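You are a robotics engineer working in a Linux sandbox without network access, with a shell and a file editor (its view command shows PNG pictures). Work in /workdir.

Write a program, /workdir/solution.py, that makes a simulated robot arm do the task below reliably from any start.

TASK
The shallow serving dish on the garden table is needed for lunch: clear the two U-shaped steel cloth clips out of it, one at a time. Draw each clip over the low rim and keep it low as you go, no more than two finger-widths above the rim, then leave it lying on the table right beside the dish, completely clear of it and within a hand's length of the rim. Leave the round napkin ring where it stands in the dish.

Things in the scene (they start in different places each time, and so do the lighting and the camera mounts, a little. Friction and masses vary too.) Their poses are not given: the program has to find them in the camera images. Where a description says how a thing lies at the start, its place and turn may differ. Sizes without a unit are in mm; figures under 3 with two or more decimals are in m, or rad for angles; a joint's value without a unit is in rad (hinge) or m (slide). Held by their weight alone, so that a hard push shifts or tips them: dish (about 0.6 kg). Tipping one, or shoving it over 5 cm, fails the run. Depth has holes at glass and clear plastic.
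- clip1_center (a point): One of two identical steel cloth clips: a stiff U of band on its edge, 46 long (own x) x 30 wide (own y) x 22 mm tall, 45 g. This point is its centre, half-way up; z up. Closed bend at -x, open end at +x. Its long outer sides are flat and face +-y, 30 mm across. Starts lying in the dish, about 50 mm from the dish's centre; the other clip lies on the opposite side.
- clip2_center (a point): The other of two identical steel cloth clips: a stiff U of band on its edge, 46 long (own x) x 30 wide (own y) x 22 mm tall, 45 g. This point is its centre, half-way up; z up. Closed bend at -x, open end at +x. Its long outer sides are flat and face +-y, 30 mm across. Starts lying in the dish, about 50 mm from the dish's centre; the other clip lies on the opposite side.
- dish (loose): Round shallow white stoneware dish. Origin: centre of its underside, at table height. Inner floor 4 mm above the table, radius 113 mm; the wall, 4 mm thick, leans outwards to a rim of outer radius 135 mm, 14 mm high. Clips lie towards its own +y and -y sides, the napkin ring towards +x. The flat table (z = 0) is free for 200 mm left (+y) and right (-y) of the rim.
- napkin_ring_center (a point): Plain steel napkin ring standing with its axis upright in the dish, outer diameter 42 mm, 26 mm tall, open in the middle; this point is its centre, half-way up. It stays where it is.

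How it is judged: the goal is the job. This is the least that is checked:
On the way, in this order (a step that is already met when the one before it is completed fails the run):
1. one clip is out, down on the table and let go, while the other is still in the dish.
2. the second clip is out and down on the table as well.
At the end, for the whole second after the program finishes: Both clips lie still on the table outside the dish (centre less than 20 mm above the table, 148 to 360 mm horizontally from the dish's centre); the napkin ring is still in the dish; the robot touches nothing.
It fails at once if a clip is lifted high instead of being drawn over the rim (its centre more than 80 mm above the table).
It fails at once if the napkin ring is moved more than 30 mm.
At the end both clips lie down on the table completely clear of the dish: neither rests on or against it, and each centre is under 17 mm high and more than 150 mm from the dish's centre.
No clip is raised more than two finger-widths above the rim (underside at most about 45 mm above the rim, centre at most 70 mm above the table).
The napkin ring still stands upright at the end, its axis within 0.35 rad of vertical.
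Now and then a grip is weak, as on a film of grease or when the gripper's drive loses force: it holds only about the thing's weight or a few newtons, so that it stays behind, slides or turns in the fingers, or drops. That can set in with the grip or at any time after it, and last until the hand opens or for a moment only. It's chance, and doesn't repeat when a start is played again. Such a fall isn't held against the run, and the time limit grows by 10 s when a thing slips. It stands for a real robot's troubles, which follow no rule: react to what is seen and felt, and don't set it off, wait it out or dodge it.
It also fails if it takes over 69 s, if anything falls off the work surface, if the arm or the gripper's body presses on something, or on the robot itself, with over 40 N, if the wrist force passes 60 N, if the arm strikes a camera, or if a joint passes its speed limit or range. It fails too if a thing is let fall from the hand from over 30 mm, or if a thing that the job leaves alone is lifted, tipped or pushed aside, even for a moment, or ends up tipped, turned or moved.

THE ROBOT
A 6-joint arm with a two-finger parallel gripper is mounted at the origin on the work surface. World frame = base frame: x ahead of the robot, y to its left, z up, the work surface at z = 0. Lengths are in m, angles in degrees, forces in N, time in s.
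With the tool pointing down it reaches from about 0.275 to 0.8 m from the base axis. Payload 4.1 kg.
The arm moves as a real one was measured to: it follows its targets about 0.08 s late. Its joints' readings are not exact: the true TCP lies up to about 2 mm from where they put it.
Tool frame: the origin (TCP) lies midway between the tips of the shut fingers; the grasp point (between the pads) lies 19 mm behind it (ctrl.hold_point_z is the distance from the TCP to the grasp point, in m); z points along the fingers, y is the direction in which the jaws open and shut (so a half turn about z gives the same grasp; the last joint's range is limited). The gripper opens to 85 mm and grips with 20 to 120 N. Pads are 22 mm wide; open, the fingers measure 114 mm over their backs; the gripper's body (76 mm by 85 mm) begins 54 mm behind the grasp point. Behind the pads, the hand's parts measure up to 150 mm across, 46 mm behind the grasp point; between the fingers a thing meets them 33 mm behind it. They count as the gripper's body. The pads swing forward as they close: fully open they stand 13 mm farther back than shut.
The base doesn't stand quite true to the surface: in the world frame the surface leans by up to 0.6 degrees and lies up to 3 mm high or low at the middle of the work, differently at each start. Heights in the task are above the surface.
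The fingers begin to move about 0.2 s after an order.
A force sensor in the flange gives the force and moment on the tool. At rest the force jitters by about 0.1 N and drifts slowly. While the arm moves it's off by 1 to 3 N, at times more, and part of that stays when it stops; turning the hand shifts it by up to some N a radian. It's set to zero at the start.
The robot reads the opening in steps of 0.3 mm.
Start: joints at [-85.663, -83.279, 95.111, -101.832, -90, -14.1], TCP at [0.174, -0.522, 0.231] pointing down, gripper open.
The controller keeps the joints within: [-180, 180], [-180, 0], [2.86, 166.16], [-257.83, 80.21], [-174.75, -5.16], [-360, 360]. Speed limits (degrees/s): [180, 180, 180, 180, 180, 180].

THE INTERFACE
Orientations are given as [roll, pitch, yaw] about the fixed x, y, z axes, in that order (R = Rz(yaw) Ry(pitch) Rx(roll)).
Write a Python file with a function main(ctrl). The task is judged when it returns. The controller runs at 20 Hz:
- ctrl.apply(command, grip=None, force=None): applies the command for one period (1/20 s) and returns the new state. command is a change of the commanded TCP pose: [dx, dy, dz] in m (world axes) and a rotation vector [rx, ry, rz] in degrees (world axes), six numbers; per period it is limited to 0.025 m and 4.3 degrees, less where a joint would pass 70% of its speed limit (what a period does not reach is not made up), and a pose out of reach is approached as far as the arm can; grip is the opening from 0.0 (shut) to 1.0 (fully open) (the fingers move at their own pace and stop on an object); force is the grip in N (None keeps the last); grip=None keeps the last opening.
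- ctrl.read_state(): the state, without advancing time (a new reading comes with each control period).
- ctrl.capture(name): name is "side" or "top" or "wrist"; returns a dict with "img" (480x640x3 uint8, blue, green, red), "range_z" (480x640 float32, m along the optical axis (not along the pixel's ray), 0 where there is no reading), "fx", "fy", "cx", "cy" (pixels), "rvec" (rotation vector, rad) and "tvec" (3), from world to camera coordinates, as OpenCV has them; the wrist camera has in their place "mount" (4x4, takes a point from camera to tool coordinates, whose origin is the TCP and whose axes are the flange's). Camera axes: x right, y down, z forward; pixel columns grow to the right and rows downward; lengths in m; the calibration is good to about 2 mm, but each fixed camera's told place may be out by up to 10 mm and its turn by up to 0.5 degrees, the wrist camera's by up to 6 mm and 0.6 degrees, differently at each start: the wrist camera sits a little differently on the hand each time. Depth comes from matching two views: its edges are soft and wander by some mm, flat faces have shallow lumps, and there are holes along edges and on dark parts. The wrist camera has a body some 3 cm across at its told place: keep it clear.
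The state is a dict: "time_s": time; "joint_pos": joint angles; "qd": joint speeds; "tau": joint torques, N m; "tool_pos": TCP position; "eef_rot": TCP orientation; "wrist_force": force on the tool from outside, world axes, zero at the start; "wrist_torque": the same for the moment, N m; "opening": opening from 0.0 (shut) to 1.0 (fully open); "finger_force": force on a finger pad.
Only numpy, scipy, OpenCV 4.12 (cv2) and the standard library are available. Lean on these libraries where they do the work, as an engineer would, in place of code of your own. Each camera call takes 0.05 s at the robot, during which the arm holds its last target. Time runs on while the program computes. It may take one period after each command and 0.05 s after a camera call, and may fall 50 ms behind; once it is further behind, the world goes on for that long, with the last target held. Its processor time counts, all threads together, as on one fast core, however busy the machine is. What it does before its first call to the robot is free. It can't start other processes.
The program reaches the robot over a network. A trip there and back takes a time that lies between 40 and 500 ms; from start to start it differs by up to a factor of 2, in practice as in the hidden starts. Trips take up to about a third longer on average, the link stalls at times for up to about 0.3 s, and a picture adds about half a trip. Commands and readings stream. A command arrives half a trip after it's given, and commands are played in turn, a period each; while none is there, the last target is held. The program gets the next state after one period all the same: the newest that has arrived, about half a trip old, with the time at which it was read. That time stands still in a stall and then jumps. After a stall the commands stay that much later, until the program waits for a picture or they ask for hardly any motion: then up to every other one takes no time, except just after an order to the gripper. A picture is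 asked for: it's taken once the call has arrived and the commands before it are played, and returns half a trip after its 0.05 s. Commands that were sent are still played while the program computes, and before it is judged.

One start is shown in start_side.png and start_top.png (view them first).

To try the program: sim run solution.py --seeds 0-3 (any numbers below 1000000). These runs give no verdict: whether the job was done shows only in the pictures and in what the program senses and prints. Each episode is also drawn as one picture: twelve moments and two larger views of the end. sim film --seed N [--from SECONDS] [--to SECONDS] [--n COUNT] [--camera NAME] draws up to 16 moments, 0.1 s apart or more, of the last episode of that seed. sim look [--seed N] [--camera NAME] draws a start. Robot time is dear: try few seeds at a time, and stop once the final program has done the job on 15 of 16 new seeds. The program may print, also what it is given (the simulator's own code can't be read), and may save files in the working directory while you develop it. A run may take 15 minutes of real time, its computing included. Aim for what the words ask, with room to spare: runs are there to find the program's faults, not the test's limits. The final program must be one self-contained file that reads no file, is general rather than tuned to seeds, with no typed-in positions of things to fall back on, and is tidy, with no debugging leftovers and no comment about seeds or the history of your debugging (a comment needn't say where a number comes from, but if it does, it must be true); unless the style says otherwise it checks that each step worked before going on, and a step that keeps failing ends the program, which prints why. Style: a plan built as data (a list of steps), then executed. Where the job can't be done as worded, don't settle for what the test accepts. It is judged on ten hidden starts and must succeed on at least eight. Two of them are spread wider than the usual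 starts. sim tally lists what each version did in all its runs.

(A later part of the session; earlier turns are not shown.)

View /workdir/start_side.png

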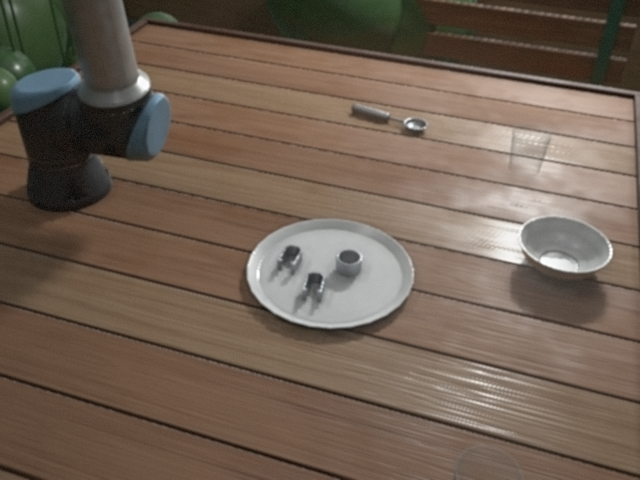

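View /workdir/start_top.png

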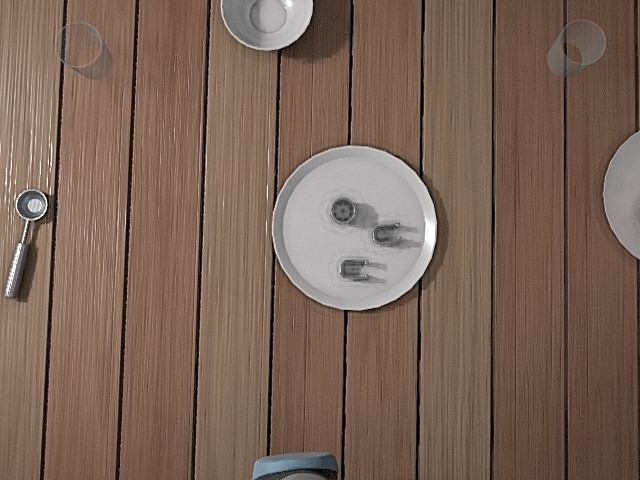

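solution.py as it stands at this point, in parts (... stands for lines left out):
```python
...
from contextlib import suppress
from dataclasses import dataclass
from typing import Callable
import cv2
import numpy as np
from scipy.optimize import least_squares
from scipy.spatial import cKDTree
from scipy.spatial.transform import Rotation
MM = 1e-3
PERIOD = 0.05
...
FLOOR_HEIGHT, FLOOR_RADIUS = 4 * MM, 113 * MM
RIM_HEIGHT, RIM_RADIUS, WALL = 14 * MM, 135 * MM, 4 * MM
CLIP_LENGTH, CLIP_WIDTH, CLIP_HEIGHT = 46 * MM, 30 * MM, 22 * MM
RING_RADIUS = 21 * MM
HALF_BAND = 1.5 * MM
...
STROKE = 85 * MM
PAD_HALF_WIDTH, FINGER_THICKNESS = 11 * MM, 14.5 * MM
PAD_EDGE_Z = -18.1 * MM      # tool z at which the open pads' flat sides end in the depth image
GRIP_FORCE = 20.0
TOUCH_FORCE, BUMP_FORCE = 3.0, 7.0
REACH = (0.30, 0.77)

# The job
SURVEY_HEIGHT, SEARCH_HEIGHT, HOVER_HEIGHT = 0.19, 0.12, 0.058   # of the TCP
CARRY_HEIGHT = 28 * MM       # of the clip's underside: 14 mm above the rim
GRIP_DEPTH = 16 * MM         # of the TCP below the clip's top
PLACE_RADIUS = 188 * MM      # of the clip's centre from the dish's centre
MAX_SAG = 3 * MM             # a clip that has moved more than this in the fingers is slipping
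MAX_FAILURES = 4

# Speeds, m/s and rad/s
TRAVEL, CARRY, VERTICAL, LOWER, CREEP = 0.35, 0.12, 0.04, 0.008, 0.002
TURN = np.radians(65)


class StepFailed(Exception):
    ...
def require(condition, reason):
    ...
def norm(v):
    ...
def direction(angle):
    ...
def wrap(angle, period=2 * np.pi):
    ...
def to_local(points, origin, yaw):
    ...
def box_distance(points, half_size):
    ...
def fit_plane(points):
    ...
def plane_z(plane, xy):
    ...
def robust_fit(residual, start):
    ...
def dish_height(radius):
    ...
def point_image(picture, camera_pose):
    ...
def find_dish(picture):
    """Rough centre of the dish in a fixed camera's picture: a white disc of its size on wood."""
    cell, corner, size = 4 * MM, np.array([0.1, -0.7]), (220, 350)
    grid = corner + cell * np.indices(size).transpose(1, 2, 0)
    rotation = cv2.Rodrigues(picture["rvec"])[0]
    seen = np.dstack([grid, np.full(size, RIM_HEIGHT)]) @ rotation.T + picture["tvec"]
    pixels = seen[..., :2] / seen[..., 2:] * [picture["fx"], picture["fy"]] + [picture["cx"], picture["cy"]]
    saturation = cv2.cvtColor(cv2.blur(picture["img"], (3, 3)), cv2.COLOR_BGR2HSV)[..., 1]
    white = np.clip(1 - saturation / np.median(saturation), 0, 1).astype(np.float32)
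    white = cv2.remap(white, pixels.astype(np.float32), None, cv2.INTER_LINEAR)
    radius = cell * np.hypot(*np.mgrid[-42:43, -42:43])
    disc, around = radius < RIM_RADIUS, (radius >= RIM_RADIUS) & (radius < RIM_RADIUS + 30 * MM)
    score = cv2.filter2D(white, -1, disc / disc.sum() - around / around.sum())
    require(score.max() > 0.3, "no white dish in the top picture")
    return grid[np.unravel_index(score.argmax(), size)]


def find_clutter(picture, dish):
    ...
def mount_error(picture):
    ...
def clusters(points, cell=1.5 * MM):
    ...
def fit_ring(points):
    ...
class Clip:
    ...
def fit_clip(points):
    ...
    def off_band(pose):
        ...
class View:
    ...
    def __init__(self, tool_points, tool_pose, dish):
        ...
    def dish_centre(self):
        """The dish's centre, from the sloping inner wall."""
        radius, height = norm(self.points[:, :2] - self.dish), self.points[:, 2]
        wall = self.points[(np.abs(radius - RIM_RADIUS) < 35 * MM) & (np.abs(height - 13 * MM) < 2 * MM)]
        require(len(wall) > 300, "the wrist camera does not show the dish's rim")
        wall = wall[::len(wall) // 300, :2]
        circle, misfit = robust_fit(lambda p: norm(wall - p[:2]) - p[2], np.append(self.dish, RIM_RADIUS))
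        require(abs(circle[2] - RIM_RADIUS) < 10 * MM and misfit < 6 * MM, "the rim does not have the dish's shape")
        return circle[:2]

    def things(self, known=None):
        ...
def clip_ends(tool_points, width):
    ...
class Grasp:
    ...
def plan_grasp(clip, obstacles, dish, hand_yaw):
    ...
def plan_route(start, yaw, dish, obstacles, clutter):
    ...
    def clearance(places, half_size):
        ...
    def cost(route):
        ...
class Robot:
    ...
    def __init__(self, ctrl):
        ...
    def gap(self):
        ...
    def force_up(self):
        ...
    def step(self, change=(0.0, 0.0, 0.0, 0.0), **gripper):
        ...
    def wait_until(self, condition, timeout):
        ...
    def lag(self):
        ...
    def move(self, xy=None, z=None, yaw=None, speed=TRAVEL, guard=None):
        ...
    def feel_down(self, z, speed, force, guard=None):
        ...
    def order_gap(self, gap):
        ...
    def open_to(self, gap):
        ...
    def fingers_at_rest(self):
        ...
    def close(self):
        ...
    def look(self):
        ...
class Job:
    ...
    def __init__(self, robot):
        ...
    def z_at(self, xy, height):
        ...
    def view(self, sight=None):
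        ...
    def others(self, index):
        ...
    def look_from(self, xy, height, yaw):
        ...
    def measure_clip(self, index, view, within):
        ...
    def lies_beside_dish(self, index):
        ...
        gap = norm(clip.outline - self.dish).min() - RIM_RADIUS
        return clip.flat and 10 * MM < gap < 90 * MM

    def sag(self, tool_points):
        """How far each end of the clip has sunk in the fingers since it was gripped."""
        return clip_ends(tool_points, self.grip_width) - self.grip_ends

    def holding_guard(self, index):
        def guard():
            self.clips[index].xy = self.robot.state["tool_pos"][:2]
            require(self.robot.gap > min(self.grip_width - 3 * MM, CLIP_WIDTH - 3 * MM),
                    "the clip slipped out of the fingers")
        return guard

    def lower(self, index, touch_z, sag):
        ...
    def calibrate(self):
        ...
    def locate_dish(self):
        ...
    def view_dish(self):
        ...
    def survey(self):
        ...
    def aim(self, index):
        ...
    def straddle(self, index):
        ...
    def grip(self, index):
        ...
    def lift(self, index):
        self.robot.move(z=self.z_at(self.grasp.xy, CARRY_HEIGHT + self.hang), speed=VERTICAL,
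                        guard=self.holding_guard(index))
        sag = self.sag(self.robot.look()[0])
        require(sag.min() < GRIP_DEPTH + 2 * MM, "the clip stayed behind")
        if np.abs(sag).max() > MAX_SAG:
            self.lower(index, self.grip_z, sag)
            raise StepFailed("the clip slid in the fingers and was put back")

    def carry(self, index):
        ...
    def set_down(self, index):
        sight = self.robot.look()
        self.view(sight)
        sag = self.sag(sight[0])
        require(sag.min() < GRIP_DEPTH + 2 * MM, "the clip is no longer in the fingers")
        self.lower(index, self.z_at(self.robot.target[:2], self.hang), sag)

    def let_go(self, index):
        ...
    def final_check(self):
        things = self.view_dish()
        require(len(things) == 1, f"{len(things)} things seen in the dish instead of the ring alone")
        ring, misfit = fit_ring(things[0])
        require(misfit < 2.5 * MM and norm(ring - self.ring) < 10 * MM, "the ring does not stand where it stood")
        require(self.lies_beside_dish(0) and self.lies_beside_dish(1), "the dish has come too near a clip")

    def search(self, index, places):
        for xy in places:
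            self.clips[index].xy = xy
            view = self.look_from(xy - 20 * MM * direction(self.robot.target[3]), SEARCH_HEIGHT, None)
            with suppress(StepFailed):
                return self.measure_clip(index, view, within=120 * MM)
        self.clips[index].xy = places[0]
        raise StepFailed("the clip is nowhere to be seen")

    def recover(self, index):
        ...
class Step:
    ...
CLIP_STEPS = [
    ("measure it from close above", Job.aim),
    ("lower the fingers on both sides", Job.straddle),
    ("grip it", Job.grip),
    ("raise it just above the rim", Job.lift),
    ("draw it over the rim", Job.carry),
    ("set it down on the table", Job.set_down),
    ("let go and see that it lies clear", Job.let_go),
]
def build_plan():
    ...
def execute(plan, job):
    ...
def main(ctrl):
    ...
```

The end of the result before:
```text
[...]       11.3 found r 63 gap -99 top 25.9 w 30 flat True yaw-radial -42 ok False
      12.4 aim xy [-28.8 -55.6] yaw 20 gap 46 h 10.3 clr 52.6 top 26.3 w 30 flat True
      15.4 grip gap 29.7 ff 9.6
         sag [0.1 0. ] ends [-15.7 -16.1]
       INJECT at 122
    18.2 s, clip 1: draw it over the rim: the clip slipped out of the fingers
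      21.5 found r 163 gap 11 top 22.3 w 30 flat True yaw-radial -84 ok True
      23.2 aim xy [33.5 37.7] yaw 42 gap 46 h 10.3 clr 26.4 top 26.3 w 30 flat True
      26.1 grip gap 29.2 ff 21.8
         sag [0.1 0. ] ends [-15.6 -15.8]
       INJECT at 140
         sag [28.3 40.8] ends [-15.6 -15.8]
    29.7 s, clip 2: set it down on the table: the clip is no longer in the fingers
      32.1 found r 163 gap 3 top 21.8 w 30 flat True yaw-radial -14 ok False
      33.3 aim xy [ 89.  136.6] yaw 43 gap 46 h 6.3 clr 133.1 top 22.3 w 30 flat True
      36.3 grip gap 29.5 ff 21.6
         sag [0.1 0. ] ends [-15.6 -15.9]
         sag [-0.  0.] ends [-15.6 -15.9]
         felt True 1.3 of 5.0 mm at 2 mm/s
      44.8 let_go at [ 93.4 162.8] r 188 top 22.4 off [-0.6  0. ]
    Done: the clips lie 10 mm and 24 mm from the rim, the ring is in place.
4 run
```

```bash
cd /workdir; ls -t pics | head -4; python3 -c "
import cv2,glob,os,numpy as np
f=lambda s:cv2.imread(max(glob.glob(f'pics/film_*_{s}.png'),key=os.path.getmtime))[675:]
cv2.imwrite('m.png',np.vstack([f(9),f(11)]))"; sim film --seed 11 --from 43 --to 50 --n 12 --camera wrist
```

View /workdir/m.png

```text
film_20_12.png
film_20_11.png
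film_20_10.png
film_20_9.png
picture: /workdir/pics/part_0_11.png
```

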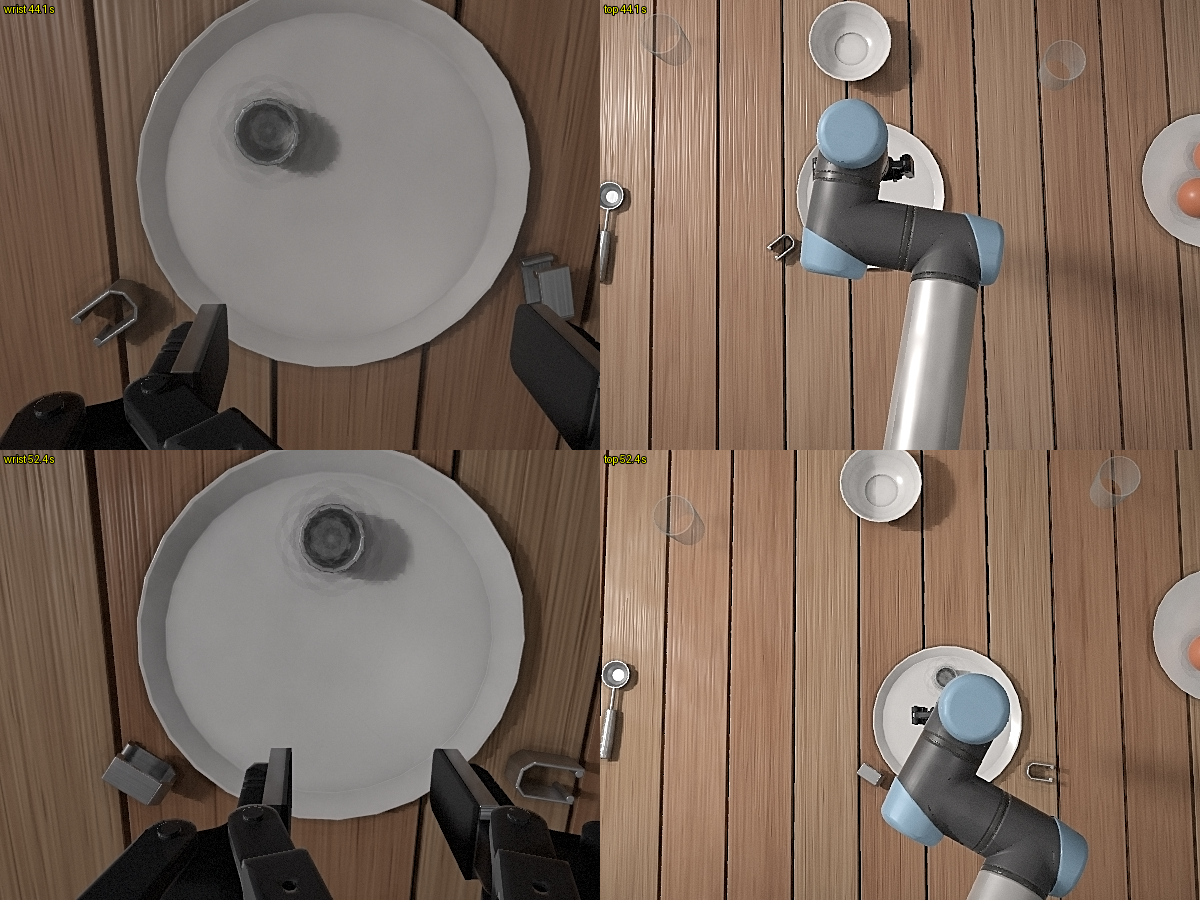

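```bash
cd /workdir; python3 - <<'E'
s=open('solution.py').read()
def rep(a,b):
    global s
    assert s.count(a)==1,a
    s=s.replace(a,b)
rep('''        return clip_ends(tool_points, self.grip_width) - self.grip_ends
''','''        ends = clip_ends(tool_points, self.grip_width)
        require(ends.min() < -1 * MM, "the clip is no longer between the fingers")
        return ends - self.grip_ends
''')
rep('''        require(sag.min() < GRIP_DEPTH + 2 * MM, "the clip stayed behind")
''','')
rep('''        require(sag.min() < GRIP_DEPTH + 2 * MM, "the clip is no longer in the fingers")
''','')
rep("score.max() > 0.3","score.max() > 0.5")
rep("MAX_FAILURES = 4","MAX_FAILURES = 5             # of one step, or of one clip's steps together")
rep('''        wall = self.points[(np.abs(radius''','''        rim = self.points[(np.abs(radius''')
rep("require(len(wall) > 300","require(len(rim) > 300")
rep("wall = wall[::len(wall) // 300, :2]","rim = rim[::len(rim) // 300, :2]")
rep("norm(wall - p[:2])","norm(rim - p[:2])")
rep("from the sloping inner wall","from a circle fitted to the top of its rim")
rep('''    def holding_guard(self, index):
''','''    def holding_guard(self, index):
        """A guard that notes where the clip was last held and raises once the fingers close on nothing."""
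''')
rep('''    def search(self, index, places):
''','''    def search(self, index, places):
        """Look for a lost clip around each of the places in turn."""
''')
open('solution.py','w').write(s)
E
sim run solution.py --seeds 100-107 | grep -v drawn
cat > ends.py <<'E'
import cv2,glob,os,sys,numpy as np
f=lambda s:cv2.resize(cv2.imread(max(glob.glob(f'pics/film_*_{s}.png'),key=os.path.getmtime))[675:],(900,338))
a=int(sys.argv[1]);cv2.imwrite('m.png',np.vstack([np.hstack([f(s),f(s+1)]) for s in range(a,a+8,2)]))
E
python3 ends.py 100
```

View /workdir/m.png

```text
seed 100: ran (46.13 s)
  peaks (forces smoothed over 0.04 s; joint_speed as a share of its limit): {'wrist_N': 5.84, 'joint_speed': 0.49}
  printed:
    23.2 s, clip 2: grip it: the grip is weak
    Done: the clips lie 25 mm and 27 mm from the rim, the ring is in place.
seed 101: ran (35.21 s)
  peaks (forces smoothed over 0.04 s; joint_speed as a share of its limit): {'wrist_N': 6.7, 'joint_speed': 0.24}
  printed:
    Done: the clips lie 26 mm and 34 mm from the rim, the ring is in place.
seed 102: ran (39.23 s)
  peaks (forces smoothed over 0.04 s; joint_speed as a share of its limit): {'wrist_N': 5.44, 'joint_speed': 0.32}
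  printed:
    Done: the clips lie 26 mm and 24 mm from the rim, the ring is in place.
seed 103: ran (34.09 s)
  peaks (forces smoothed over 0.04 s; joint_speed as a share of its limit): {'wrist_N': 5.14, 'joint_speed': 0.31}
  printed:
    Done: the clips lie 34 mm and 24 mm from the rim, the ring is in place.
seed 104: ran (37.85 s, 0.17 s of it while the program computed)
  peaks (forces smoothed over 0.04 s; joint_speed as a share of its limit): {'wrist_N': 5.5, 'joint_speed': 0.37}
  printed:
    Done: the clips lie 26 mm and 24 mm from the rim, the ring is in place.
seed 105: ran (38.81 s)
  peaks (forces smoothed over 0.04 s; joint_speed as a share of its limit): {'wrist_N': 5.2, 'joint_speed': 0.32}
  printed:
    Done: the clips lie 26 mm and 28 mm from the rim, the ring is in place.
seed 106: ran (35.64 s)
  peaks (forces smoothed over 0.04 s; joint_speed as a share of its limit): {'wrist_N': 5.0, 'joint_speed': 0.37}
  printed:
    Done: the clips lie 25 mm and 29 mm from the rim, the ring is in place.
seed 107: ran (38.78 s)
  peaks (forces smoothed over 0.04 s; joint_speed as a share of its limit): {'wrist_N': 16.53, 'joint_speed': 0.46}
  printed:
    Done: the clips lie 25 mm and 35 mm from the rim, the ring is in place.
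8 run
```

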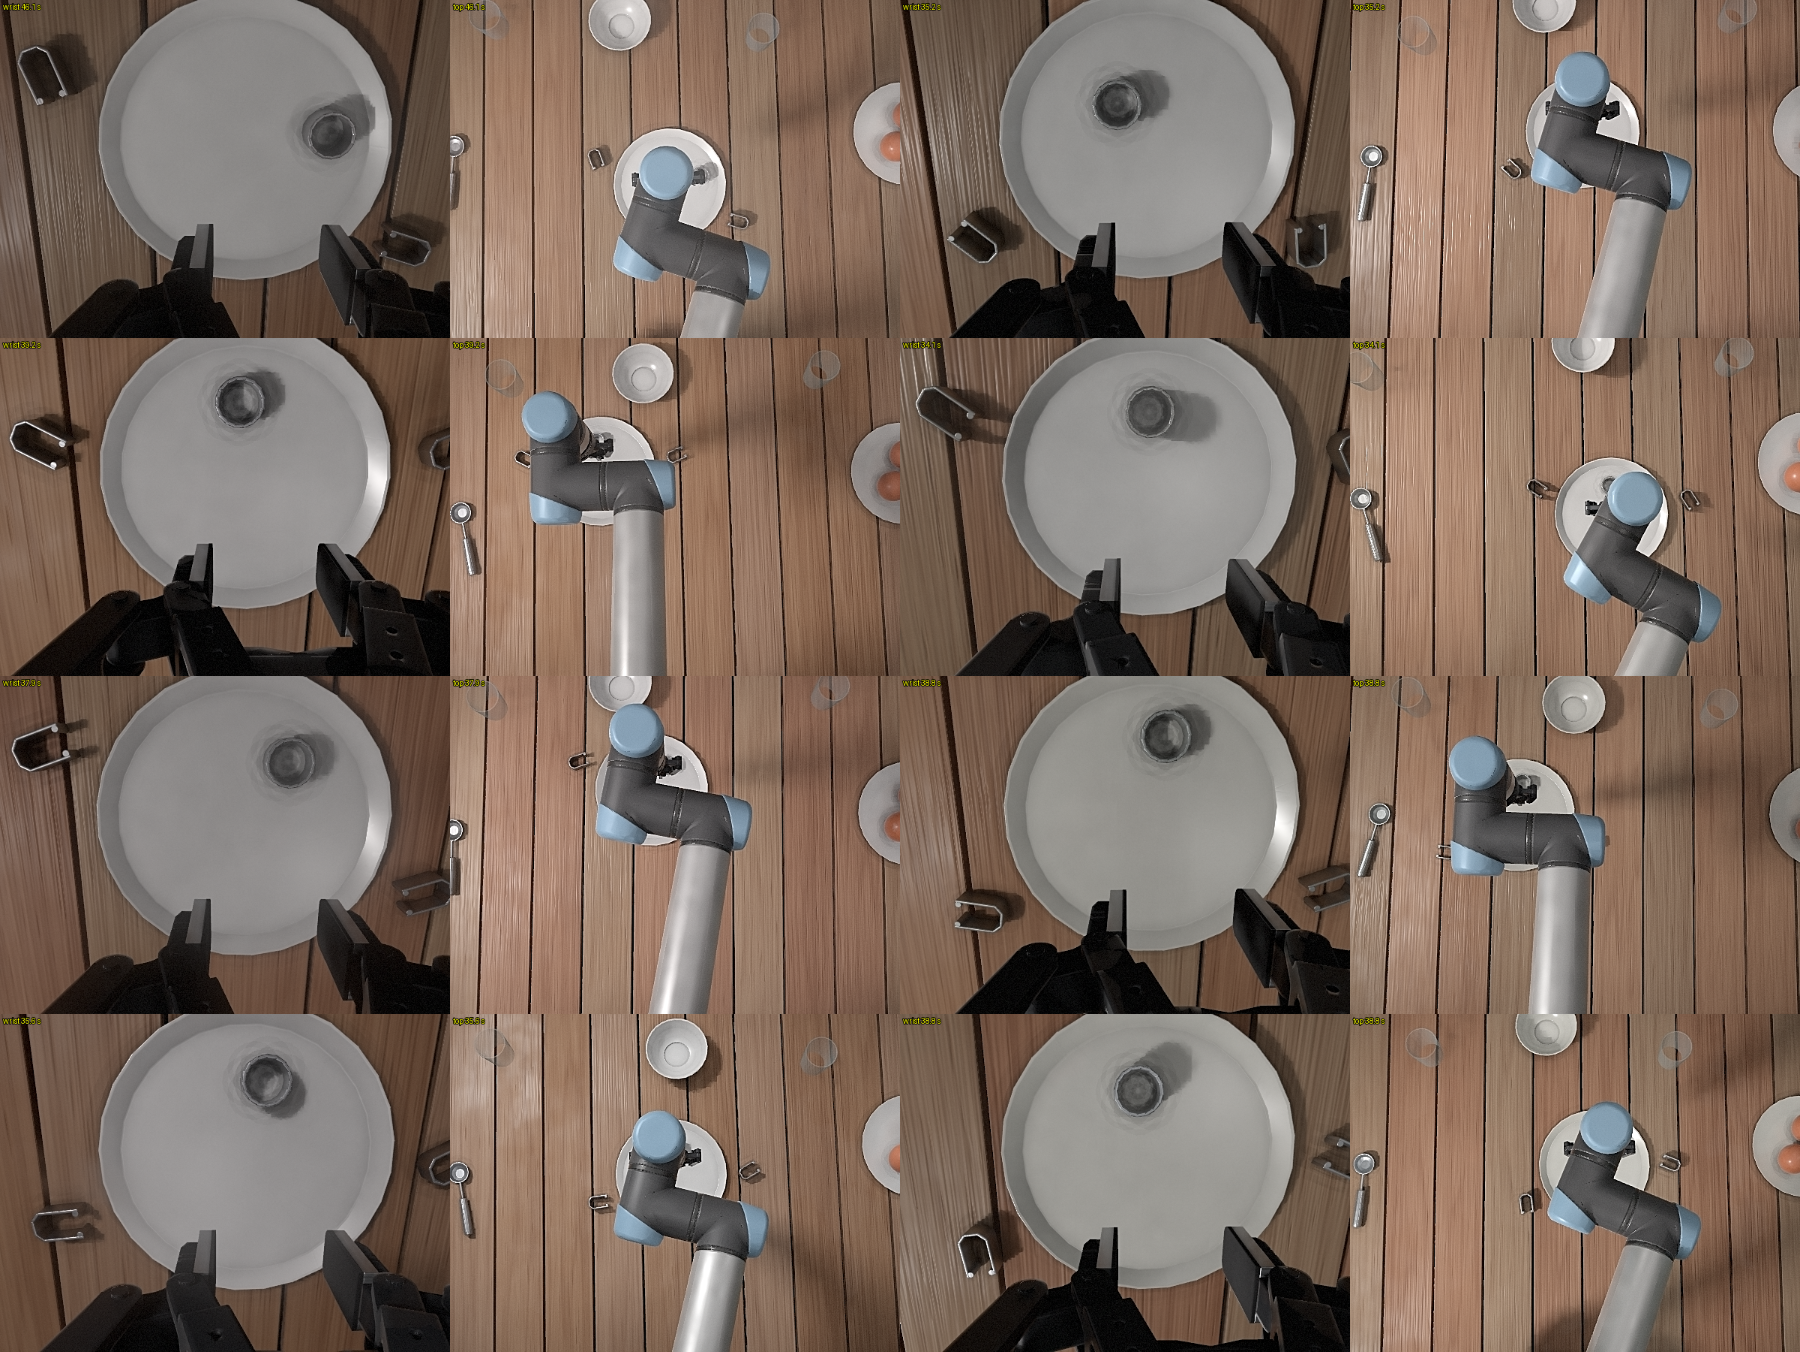

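```bash
cd /workdir; sim film --seed 107 --from 6 --to 36 --n 16 --camera wrist; sim run solution.py --seeds 108-115 | grep -v drawn; python3 ends.py 108; cp $(ls -t pics/part_*_107.png | head -1) m2.png
```

View /workdir/m.png

View /workdir/m2.png

```text
picture: /workdir/pics/part_1_107.png
seed 108: ran (43.19 s, 0.17 s of it while the program computed)
  peaks (forces smoothed over 0.04 s; joint_speed as a share of its limit): {'wrist_N': 9.13, 'joint_speed': 0.47}
  printed:
    23.8 s, clip 2: grip it: the grip is weak
    Done: the clips lie 28 mm and 38 mm from the rim, the ring is in place.
seed 109: ran (42.6 s, 0.07 s of it while the program computed)
  peaks (forces smoothed over 0.04 s; joint_speed as a share of its limit): {'wrist_N': 6.54, 'joint_speed': 0.26}
  printed:
    23.1 s, clip 2: grip it: the grip is weak
    Done: the clips lie 31 mm and 33 mm from the rim, the ring is in place.
seed 110: ran (38.1 s)
  peaks (forces smoothed over 0.04 s; joint_speed as a share of its limit): {'wrist_N': 6.73, 'joint_speed': 0.43}
  printed:
    Done: the clips lie 29 mm and 29 mm from the rim, the ring is in place.
seed 111: ran (35.67 s)
  peaks (forces smoothed over 0.04 s; joint_speed as a share of its limit): {'wrist_N': 12.32, 'joint_speed': 0.4}
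  printed:
    Done: the clips lie 26 mm and 27 mm from the rim, the ring is in place.
seed 112: ran (37.08 s)
  peaks (forces smoothed over 0.04 s; joint_speed as a share of its limit): {'wrist_N': 14.66, 'joint_speed': 0.47}
  printed:
    Done: the clips lie 30 mm and 27 mm from the rim, the ring is in place.
seed 113: ran (36.21 s)
  peaks (forces smoothed over 0.04 s; joint_speed as a share of its limit): {'wrist_N': 15.16, 'joint_speed': 0.31}
  printed:
    Done: the clips lie 33 mm and 31 mm from the rim, the ring is in place.
seed 114: ran (36.72 s, 0.07 s of it while the program computed)
  peaks (forces smoothed over 0.04 s; joint_speed as a share of its limit): {'wrist_N': 6.11, 'joint_speed': 0.33}
  printed:
    Done: the clips lie 31 mm and 35 mm from the rim, the ring is in place.
seed 115: ran (39.29 s)
  peaks (forces smoothed over 0.04 s; joint_speed as a share of its limit): {'wrist_N': 9.51, 'joint_speed': 0.34}
  printed:
    Done: the clips lie 28 mm and 35 mm from the rim, the ring is in place.
8 run
```

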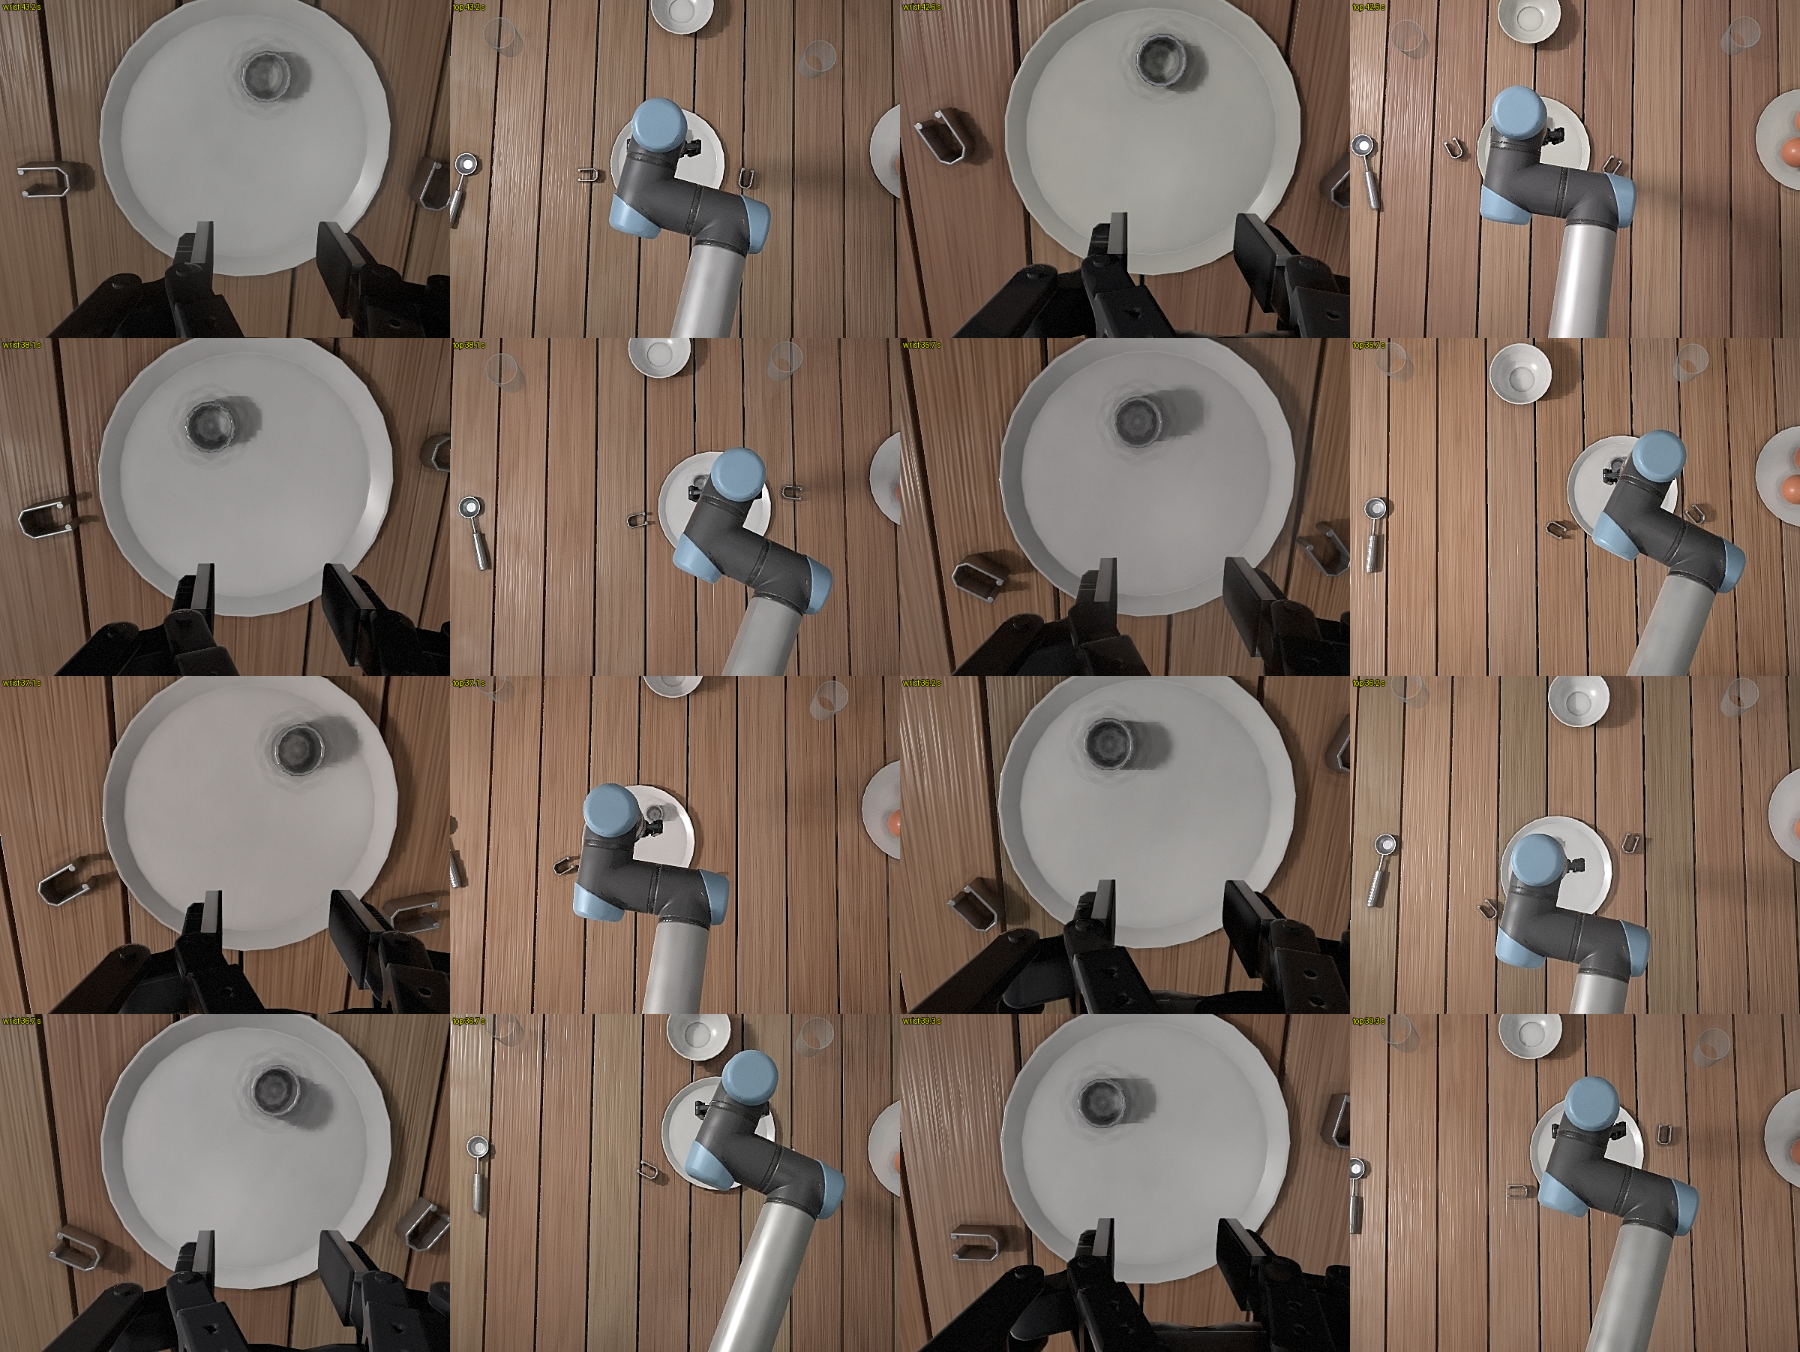

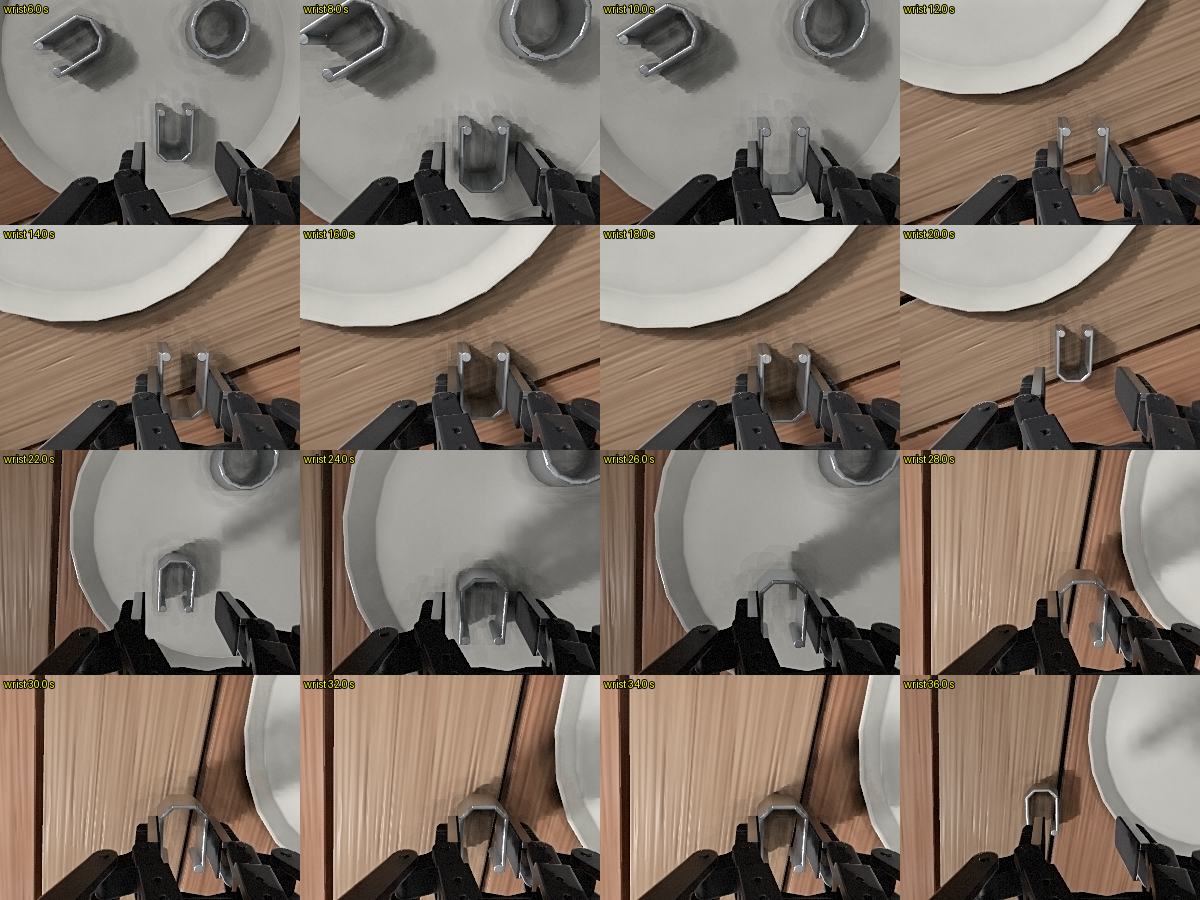

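```bash
cd /workdir; mkdir -p dev && mv probe*.py dev.py dev2.py hooks.py inject.py f.py g.py h.py off.py view.py ends.py looks.txt m.png m2.png [tuv][0-2].png data dev/; rm -rf __pycache__; ls; sim tally; sed -n '285,560p' solution.py
```

```text
dev
pics
solution.py
start_side.png
start_top.png
version 1, probe0.py: 1 runs, on seeds 1; peak wrist force 0 N, highest fall 0 mm, largest shift of a thing to be left alone 0 mm
version 2, probe1.py: 3 runs, on seeds 1-3; peak wrist force 2 N, highest fall 0 mm, largest shift of a thing to be left alone 0 mm
version 3, probe2.py: 3 runs, on seeds 1-3; peak wrist force 34 N, highest fall 0 mm, largest shift of a thing to be left alone 0 mm
version 4, dev.py: 4 runs, on seeds 0-3; peak wrist force 9 N, highest fall 0 mm, largest shift of a thing to be left alone 0 mm
version 5, dev.py: 1 runs, on seeds 4; peak wrist force 8 N, highest fall 4 mm, largest shift of a thing to be left alone 0 mm
version 6, dev2.py: 4 runs, on seeds 5-8; peak wrist force 12 N, highest fall 10 mm, largest shift of a thing to be left alone 0 mm
version 7, dev2.py: 4 runs, on seeds 9-12; peak wrist force 11 N, highest fall 18 mm, largest shift of a thing to be left alone 0 mm
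version 8, solution.py as it stands: 16 runs, on seeds 100-115; peak wrist force 16 N, highest fall 0 mm, largest shift of a thing to be left alone 0 mm
        if clearance > play:
            break
    reach = gap / 2 + FINGER_THICKNESS
    swept = np.mgrid[-1:1:9j, -1:1:31j].reshape(2, -1).T * [PAD_HALF_WIDTH, reach]
    ground = dish_height(norm(swept - to_local(dish, clip.xy, yaw))).max()
    return Grasp(clip.xy, yaw, gap, max(clip.top - GRIP_DEPTH, ground + 3 * MM), clearance)


def plan_route(start, yaw, dish, obstacles, clutter):
    """Waypoints to a free spot left or right of the dish: short, and wide of the other things."""
    def clearance(places, half_size):
        return box_distance(to_local(obstacles[None, ::3], places[:, None], yaw), half_size).min()

    half_clip = np.array([CLIP_LENGTH, CLIP_WIDTH]) / 2
    half_hand = half_clip + [0, 8 * MM + FINGER_THICKNESS]
    wanted = min(25 * MM, clearance(start[None], half_clip))
    bearings = np.radians([side * angle for side in (1, -1) for angle in range(60, 121, 10)])
    spots = [spot for spot in dish + PLACE_RADIUS * direction(bearings)
             if REACH[0] < norm(spot) < REACH[1] and clearance(spot[None], half_hand) > 20 * MM
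             and not np.any(norm(clutter - spot) < 90 * MM)]
    require(spots, "no free spot beside the dish")
    detours = [via for via in start + 55 * MM * direction(np.radians(np.arange(0, 360, 30)))
               if REACH[0] < norm(via) < REACH[1] and norm(via - dish) < PLACE_RADIUS]

    def cost(route):
        legs = list(zip([start] + route, route))
        path = np.vstack([np.linspace(a, b, 16) for a, b in legs])
        shortfall = max(wanted - clearance(path, half_clip), 0)
        return sum(norm(b - a) + 30 * MM for a, b in legs) + 25 * shortfall

    return min([[spot] for spot in spots] + [[via, spot] for spot in spots for via in detours], key=cost)


# ---------------------------------------------------------------- robot

class Robot:
    """The arm with its tool pointing down, the gripper and the wrist camera."""

    def __init__(self, ctrl):
        self.ctrl = ctrl
        self.state = ctrl.read_state()
        self.target = np.append(self.state["tool_pos"], np.radians(self.state["eef_rot"][2]))  # x, y, z, yaw
        self.camera_error = np.zeros(3)

    @property
    def gap(self):
        return self.state["opening"] * STROKE

    @property
    def force_up(self):
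        return self.state["wrist_force"][2]

    def step(self, change=(0.0, 0.0, 0.0, 0.0), **gripper):
        self.state = self.ctrl.apply([*change[:3], 0.0, 0.0, np.degrees(change[3])], **gripper)
        self.target = self.target + change

    def wait_until(self, condition, timeout):
        deadline = self.state["time_s"] + timeout
        while not condition():
            if self.state["time_s"] > deadline:
                return False
            self.step()
        return True

    def lag(self):
        """What separates the last reading from the target."""
        return np.append(self.target[:3] - self.state["tool_pos"],
                         wrap(self.target[3] - np.radians(self.state["eef_rot"][2])))

    def move(self, xy=None, z=None, yaw=None, speed=TRAVEL, guard=None):
        """Go smoothly along a line and come to rest. `guard` is called each period and may raise."""
        goal = self.target.copy()
        for index, value in ((slice(0, 2), xy), (2, z), (3, yaw)):
            if value is not None:
                goal[index] = value
        change = goal - self.target
        distance = norm(change[:3])
        duration = max(1.5 * distance / speed, 1.5 * abs(change[3]) / TURN, 2.5 * np.sqrt(distance), 0.15)
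        phase = np.linspace(0, 1, int(np.ceil(duration / PERIOD)) + 1)
        for share in np.diff(phase ** 2 * (3 - 2 * phase)):
            self.step(share * change)
            if guard:
                guard()
        if not self.wait_until(lambda: norm(self.lag()[:3]) < 0.4 * MM and abs(self.lag()[3]) < 0.003, 2.0):
            self.target = self.target - self.lag()
            raise StepFailed("the arm did not reach its target")

    def feel_down(self, z, speed, force, guard=None):
        """Go down steadily to `z`. True if something pushed back with `force`; the hand stays there."""
        rest = self.force_up
        while self.target[2] > z + 1e-6:
            self.step((0.0, 0.0, max(-speed * PERIOD, z - self.target[2]), 0.0))
            if self.force_up - rest > force:
                self.step((0.0, 0.0, -self.lag()[2], 0.0))
                return True
            if guard:
                guard()
        return False

    def order_gap(self, gap):
        self.step(grip=gap / STROKE, force=GRIP_FORCE)

    def open_to(self, gap):
        self.order_gap(gap)
        require(self.wait_until(lambda: abs(self.gap - gap) < 1.5 * MM, 3.0), "the fingers did not open")

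    def fingers_at_rest(self):
        for _ in range(15):
            gap, until = self.gap, self.state["time_s"] + 0.2
            self.wait_until(lambda: self.state["time_s"] >= until, 1.0)
            if abs(self.gap - gap) < 0.5 * MM:
                return

    def close(self):
        start = self.gap
        self.order_gap(0.0)
        require(self.wait_until(lambda: self.gap < start - 1.5 * MM, 2.0), "the fingers did not close")
        self.fingers_at_rest()

    def look(self):
        """What the wrist camera sees, as a point image in the tool frame, and the tool's pose."""
        picture = self.ctrl.capture("wrist")
        self.step()
        mount = picture["mount"].copy()
        mount[:3, 3] -= self.camera_error
        pose = np.eye(4)
        pose[:3, :3] = Rotation.from_euler("xyz", self.state["eef_rot"], degrees=True).as_matrix()
        pose[:3, 3] = self.state["tool_pos"]
        return point_image(picture, mount), pose


# ---------------------------------------------------------------- the steps

class Job:
    """What is known about the scene, and the steps that act on it."""

    def __init__(self, robot):
        self.robot = robot
        self.table = np.zeros(3)   # plane, renewed with each view
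        self.dish = self.clutter = self.ring = None
        self.clips = []
        self.grasp = None
        self.grip_z = self.grip_width = self.grip_ends = None   # as found on closing the fingers
        self.hang = None           # of the clip's underside below the TCP, at most

    def z_at(self, xy, height):
        return plane_z(self.table, xy) + height

    def view(self, sight=None):
        view = View(*(sight or self.robot.look()), self.dish)
        self.table = view.table
        return view

    def others(self, index):
        """Ground plan of the ring and the other clip."""
        ring = self.ring + RING_RADIUS * direction(np.radians(np.arange(0, 360, 5)))
        return np.vstack([ring, self.clips[1 - index].outline])

    def look_from(self, xy, height, yaw):
        self.robot.move(xy, self.z_at(xy, height), yaw)
        return self.view()

    def measure_clip(self, index, view, within):
        """Renew a clip's pose from the thing nearest to where it should be."""
        expected = self.clips[index].xy
        things = view.things(known=self.others(index))
        things = [t for t in things if norm(t[:, :2].mean(axis=0) - expected) < within]
        require(things, "the clip is not where it should be")
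        self.clips[index] = fit_clip(min(things, key=lambda t: norm(t[:, :2].mean(axis=0) - expected)))
        return self.clips[index]

    def lies_beside_dish(self, index):
        clip = self.clips[index]
        gap = norm(clip.outline - self.dish).min() - RIM_RADIUS
        return clip.flat and 10 * MM < gap < 90 * MM

    def sag(self, tool_points):
        """How far each end of the clip has sunk in the fingers since it was gripped."""
        ends = clip_ends(tool_points, self.grip_width)
        require(ends.min() < -1 * MM, "the clip is no longer between the fingers")
        return ends - self.grip_ends

    def holding_guard(self, index):
        """A guard that notes where the clip was last held and raises once the fingers close on nothing."""
        def guard():
            self.clips[index].xy = self.robot.state["tool_pos"][:2]
            require(self.robot.gap > min(self.grip_width - 3 * MM, CLIP_WIDTH - 3 * MM),
                    "the clip slipped out of the fingers")
        return guard

    def lower(self, index, touch_z, sag):
        """Lower the held clip until it rests. Without `sag` it would touch at a TCP z of `touch_z`."""
        robot, xy = self.robot, self.robot.target[:2]
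        tilt = np.ptp(sag)
        earliest = touch_z + max(sag.max(), 0) + tilt / 2 + 1.5 * MM
        doubt = 5 * MM + tilt / 2 + (0 if self.clips[index].flat else RIM_HEIGHT / 2)
        lowest = self.z_at(xy, dish_height(norm(xy - self.dish)) + 2 * MM)
        if not robot.feel_down(earliest, LOWER, BUMP_FORCE, self.holding_guard(index)):
            robot.feel_down(max(robot.target[2] - doubt, lowest), CREEP, TOUCH_FORCE)

    def calibrate(self):
        self.robot.open_to(STROKE)
        self.robot.camera_error = np.mean([mount_error(self.robot.ctrl.capture("wrist")) for _ in range(2)], axis=0)

    def locate_dish(self):
        picture = self.robot.ctrl.capture("top")
        self.dish = find_dish(picture)
        self.clutter = find_clutter(picture, self.dish)

    def view_dish(self):
        """The things in the dish, seen from above it."""
        view = self.look_from(self.dish, SURVEY_HEIGHT, 0.0)
        self.dish = view.dish = view.dish_centre()
        return [t for t in view.things() if norm(t[:, :2].mean(axis=0) - self.dish) < RIM_RADIUS]

    def survey(self):
        things = self.view_dish()
        require(len(things) == 3, f"{len(things)} things seen in the dish instead of 3")
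        things.sort(key=lambda t: fit_ring(t)[1])
        self.ring, misfit = fit_ring(things[0])
        require(misfit < 2.5 * MM, "no ring seen in the dish")
        self.clips = [fit_clip(t) for t in things[1:]]
        room = [plan_grasp(self.clips[i], self.others(i), self.dish, 0.0).clearance for i in (0, 1)]
        if room[1] > room[0]:
            self.clips.reverse()

    def aim(self, index):
        self.grasp = plan_grasp(self.clips[index], self.others(index), self.dish, 0.0)
        for _ in range(3):
            grasp = self.grasp
            self.robot.order_gap(grasp.gap)
            height = max(HOVER_HEIGHT, self.clips[index].top + 30 * MM)
            clip = self.measure_clip(index, self.look_from(grasp.xy, height, grasp.yaw), within=30 * MM)
            self.grasp = plan_grasp(clip, self.others(index), self.dish, grasp.yaw)
            if norm(self.grasp.xy - grasp.xy) < 6 * MM and abs(self.grasp.yaw - grasp.yaw) < np.radians(15):
                require(self.grasp.clearance > 1.5 * MM, "no room for the fingers beside the clip")
                return
        raise StepFailed("the clip looks different each time")

    def straddle(self, index):
        robot, grasp, clip = self.robot, self.grasp, self.clips[index]
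        robot.open_to(grasp.gap)
        robot.move(grasp.xy, self.z_at(grasp.xy, clip.top + 12 * MM), grasp.yaw)
        bumped = robot.feel_down(self.z_at(grasp.xy, grasp.height), VERTICAL / 2 if clip.flat else LOWER, BUMP_FORCE)
        require(not bumped, "the fingers met something on the way down")

    def grip(self, index):
        self.robot.close()
        self.grip_width, self.grip_z = self.robot.gap, self.robot.target[2]
        require(CLIP_HEIGHT - 3 * MM < self.grip_width < self.clips[index].width + 5 * MM,
                f"the fingers closed to {self.grip_width / MM:.0f} mm, which is not the clip")
        require(self.robot.state["finger_force"] > GRIP_FORCE / 2, "the grip is weak")
        self.grip_ends = clip_ends(self.robot.look()[0], self.grip_width)
        inside = norm(self.clips[index].outline - self.dish).max() < RIM_RADIUS
        self.hang = self.grasp.height - (FLOOR_HEIGHT if inside else 0.0)

    def lift(self, index):
        self.robot.move(z=self.z_at(self.grasp.xy, CARRY_HEIGHT + self.hang), speed=VERTICAL,
                        guard=self.holding_guard(index))
        sag = self.sag(self.robot.look()[0])
        if np.abs(sag).max() > MAX_SAG:
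            self.lower(index, self.grip_z, sag)
            raise StepFailed("the clip slid in the fingers and was put back")

    def carry(self, index):
        for xy in plan_route(self.grasp.xy, self.grasp.yaw, self.dish, self.others(index), self.clutter):
            self.robot.move(xy, self.z_at(xy, CARRY_HEIGHT + self.hang), speed=CARRY, guard=self.holding_guard(index))

    def set_down(self, index):
        sight = self.robot.look()
        self.view(sight)
        sag = self.sag(sight[0])
        self.lower(index, self.z_at(self.robot.target[:2], self.hang), sag)

    def let_go(self, index):
        self.robot.open_to(self.grasp.gap)
```

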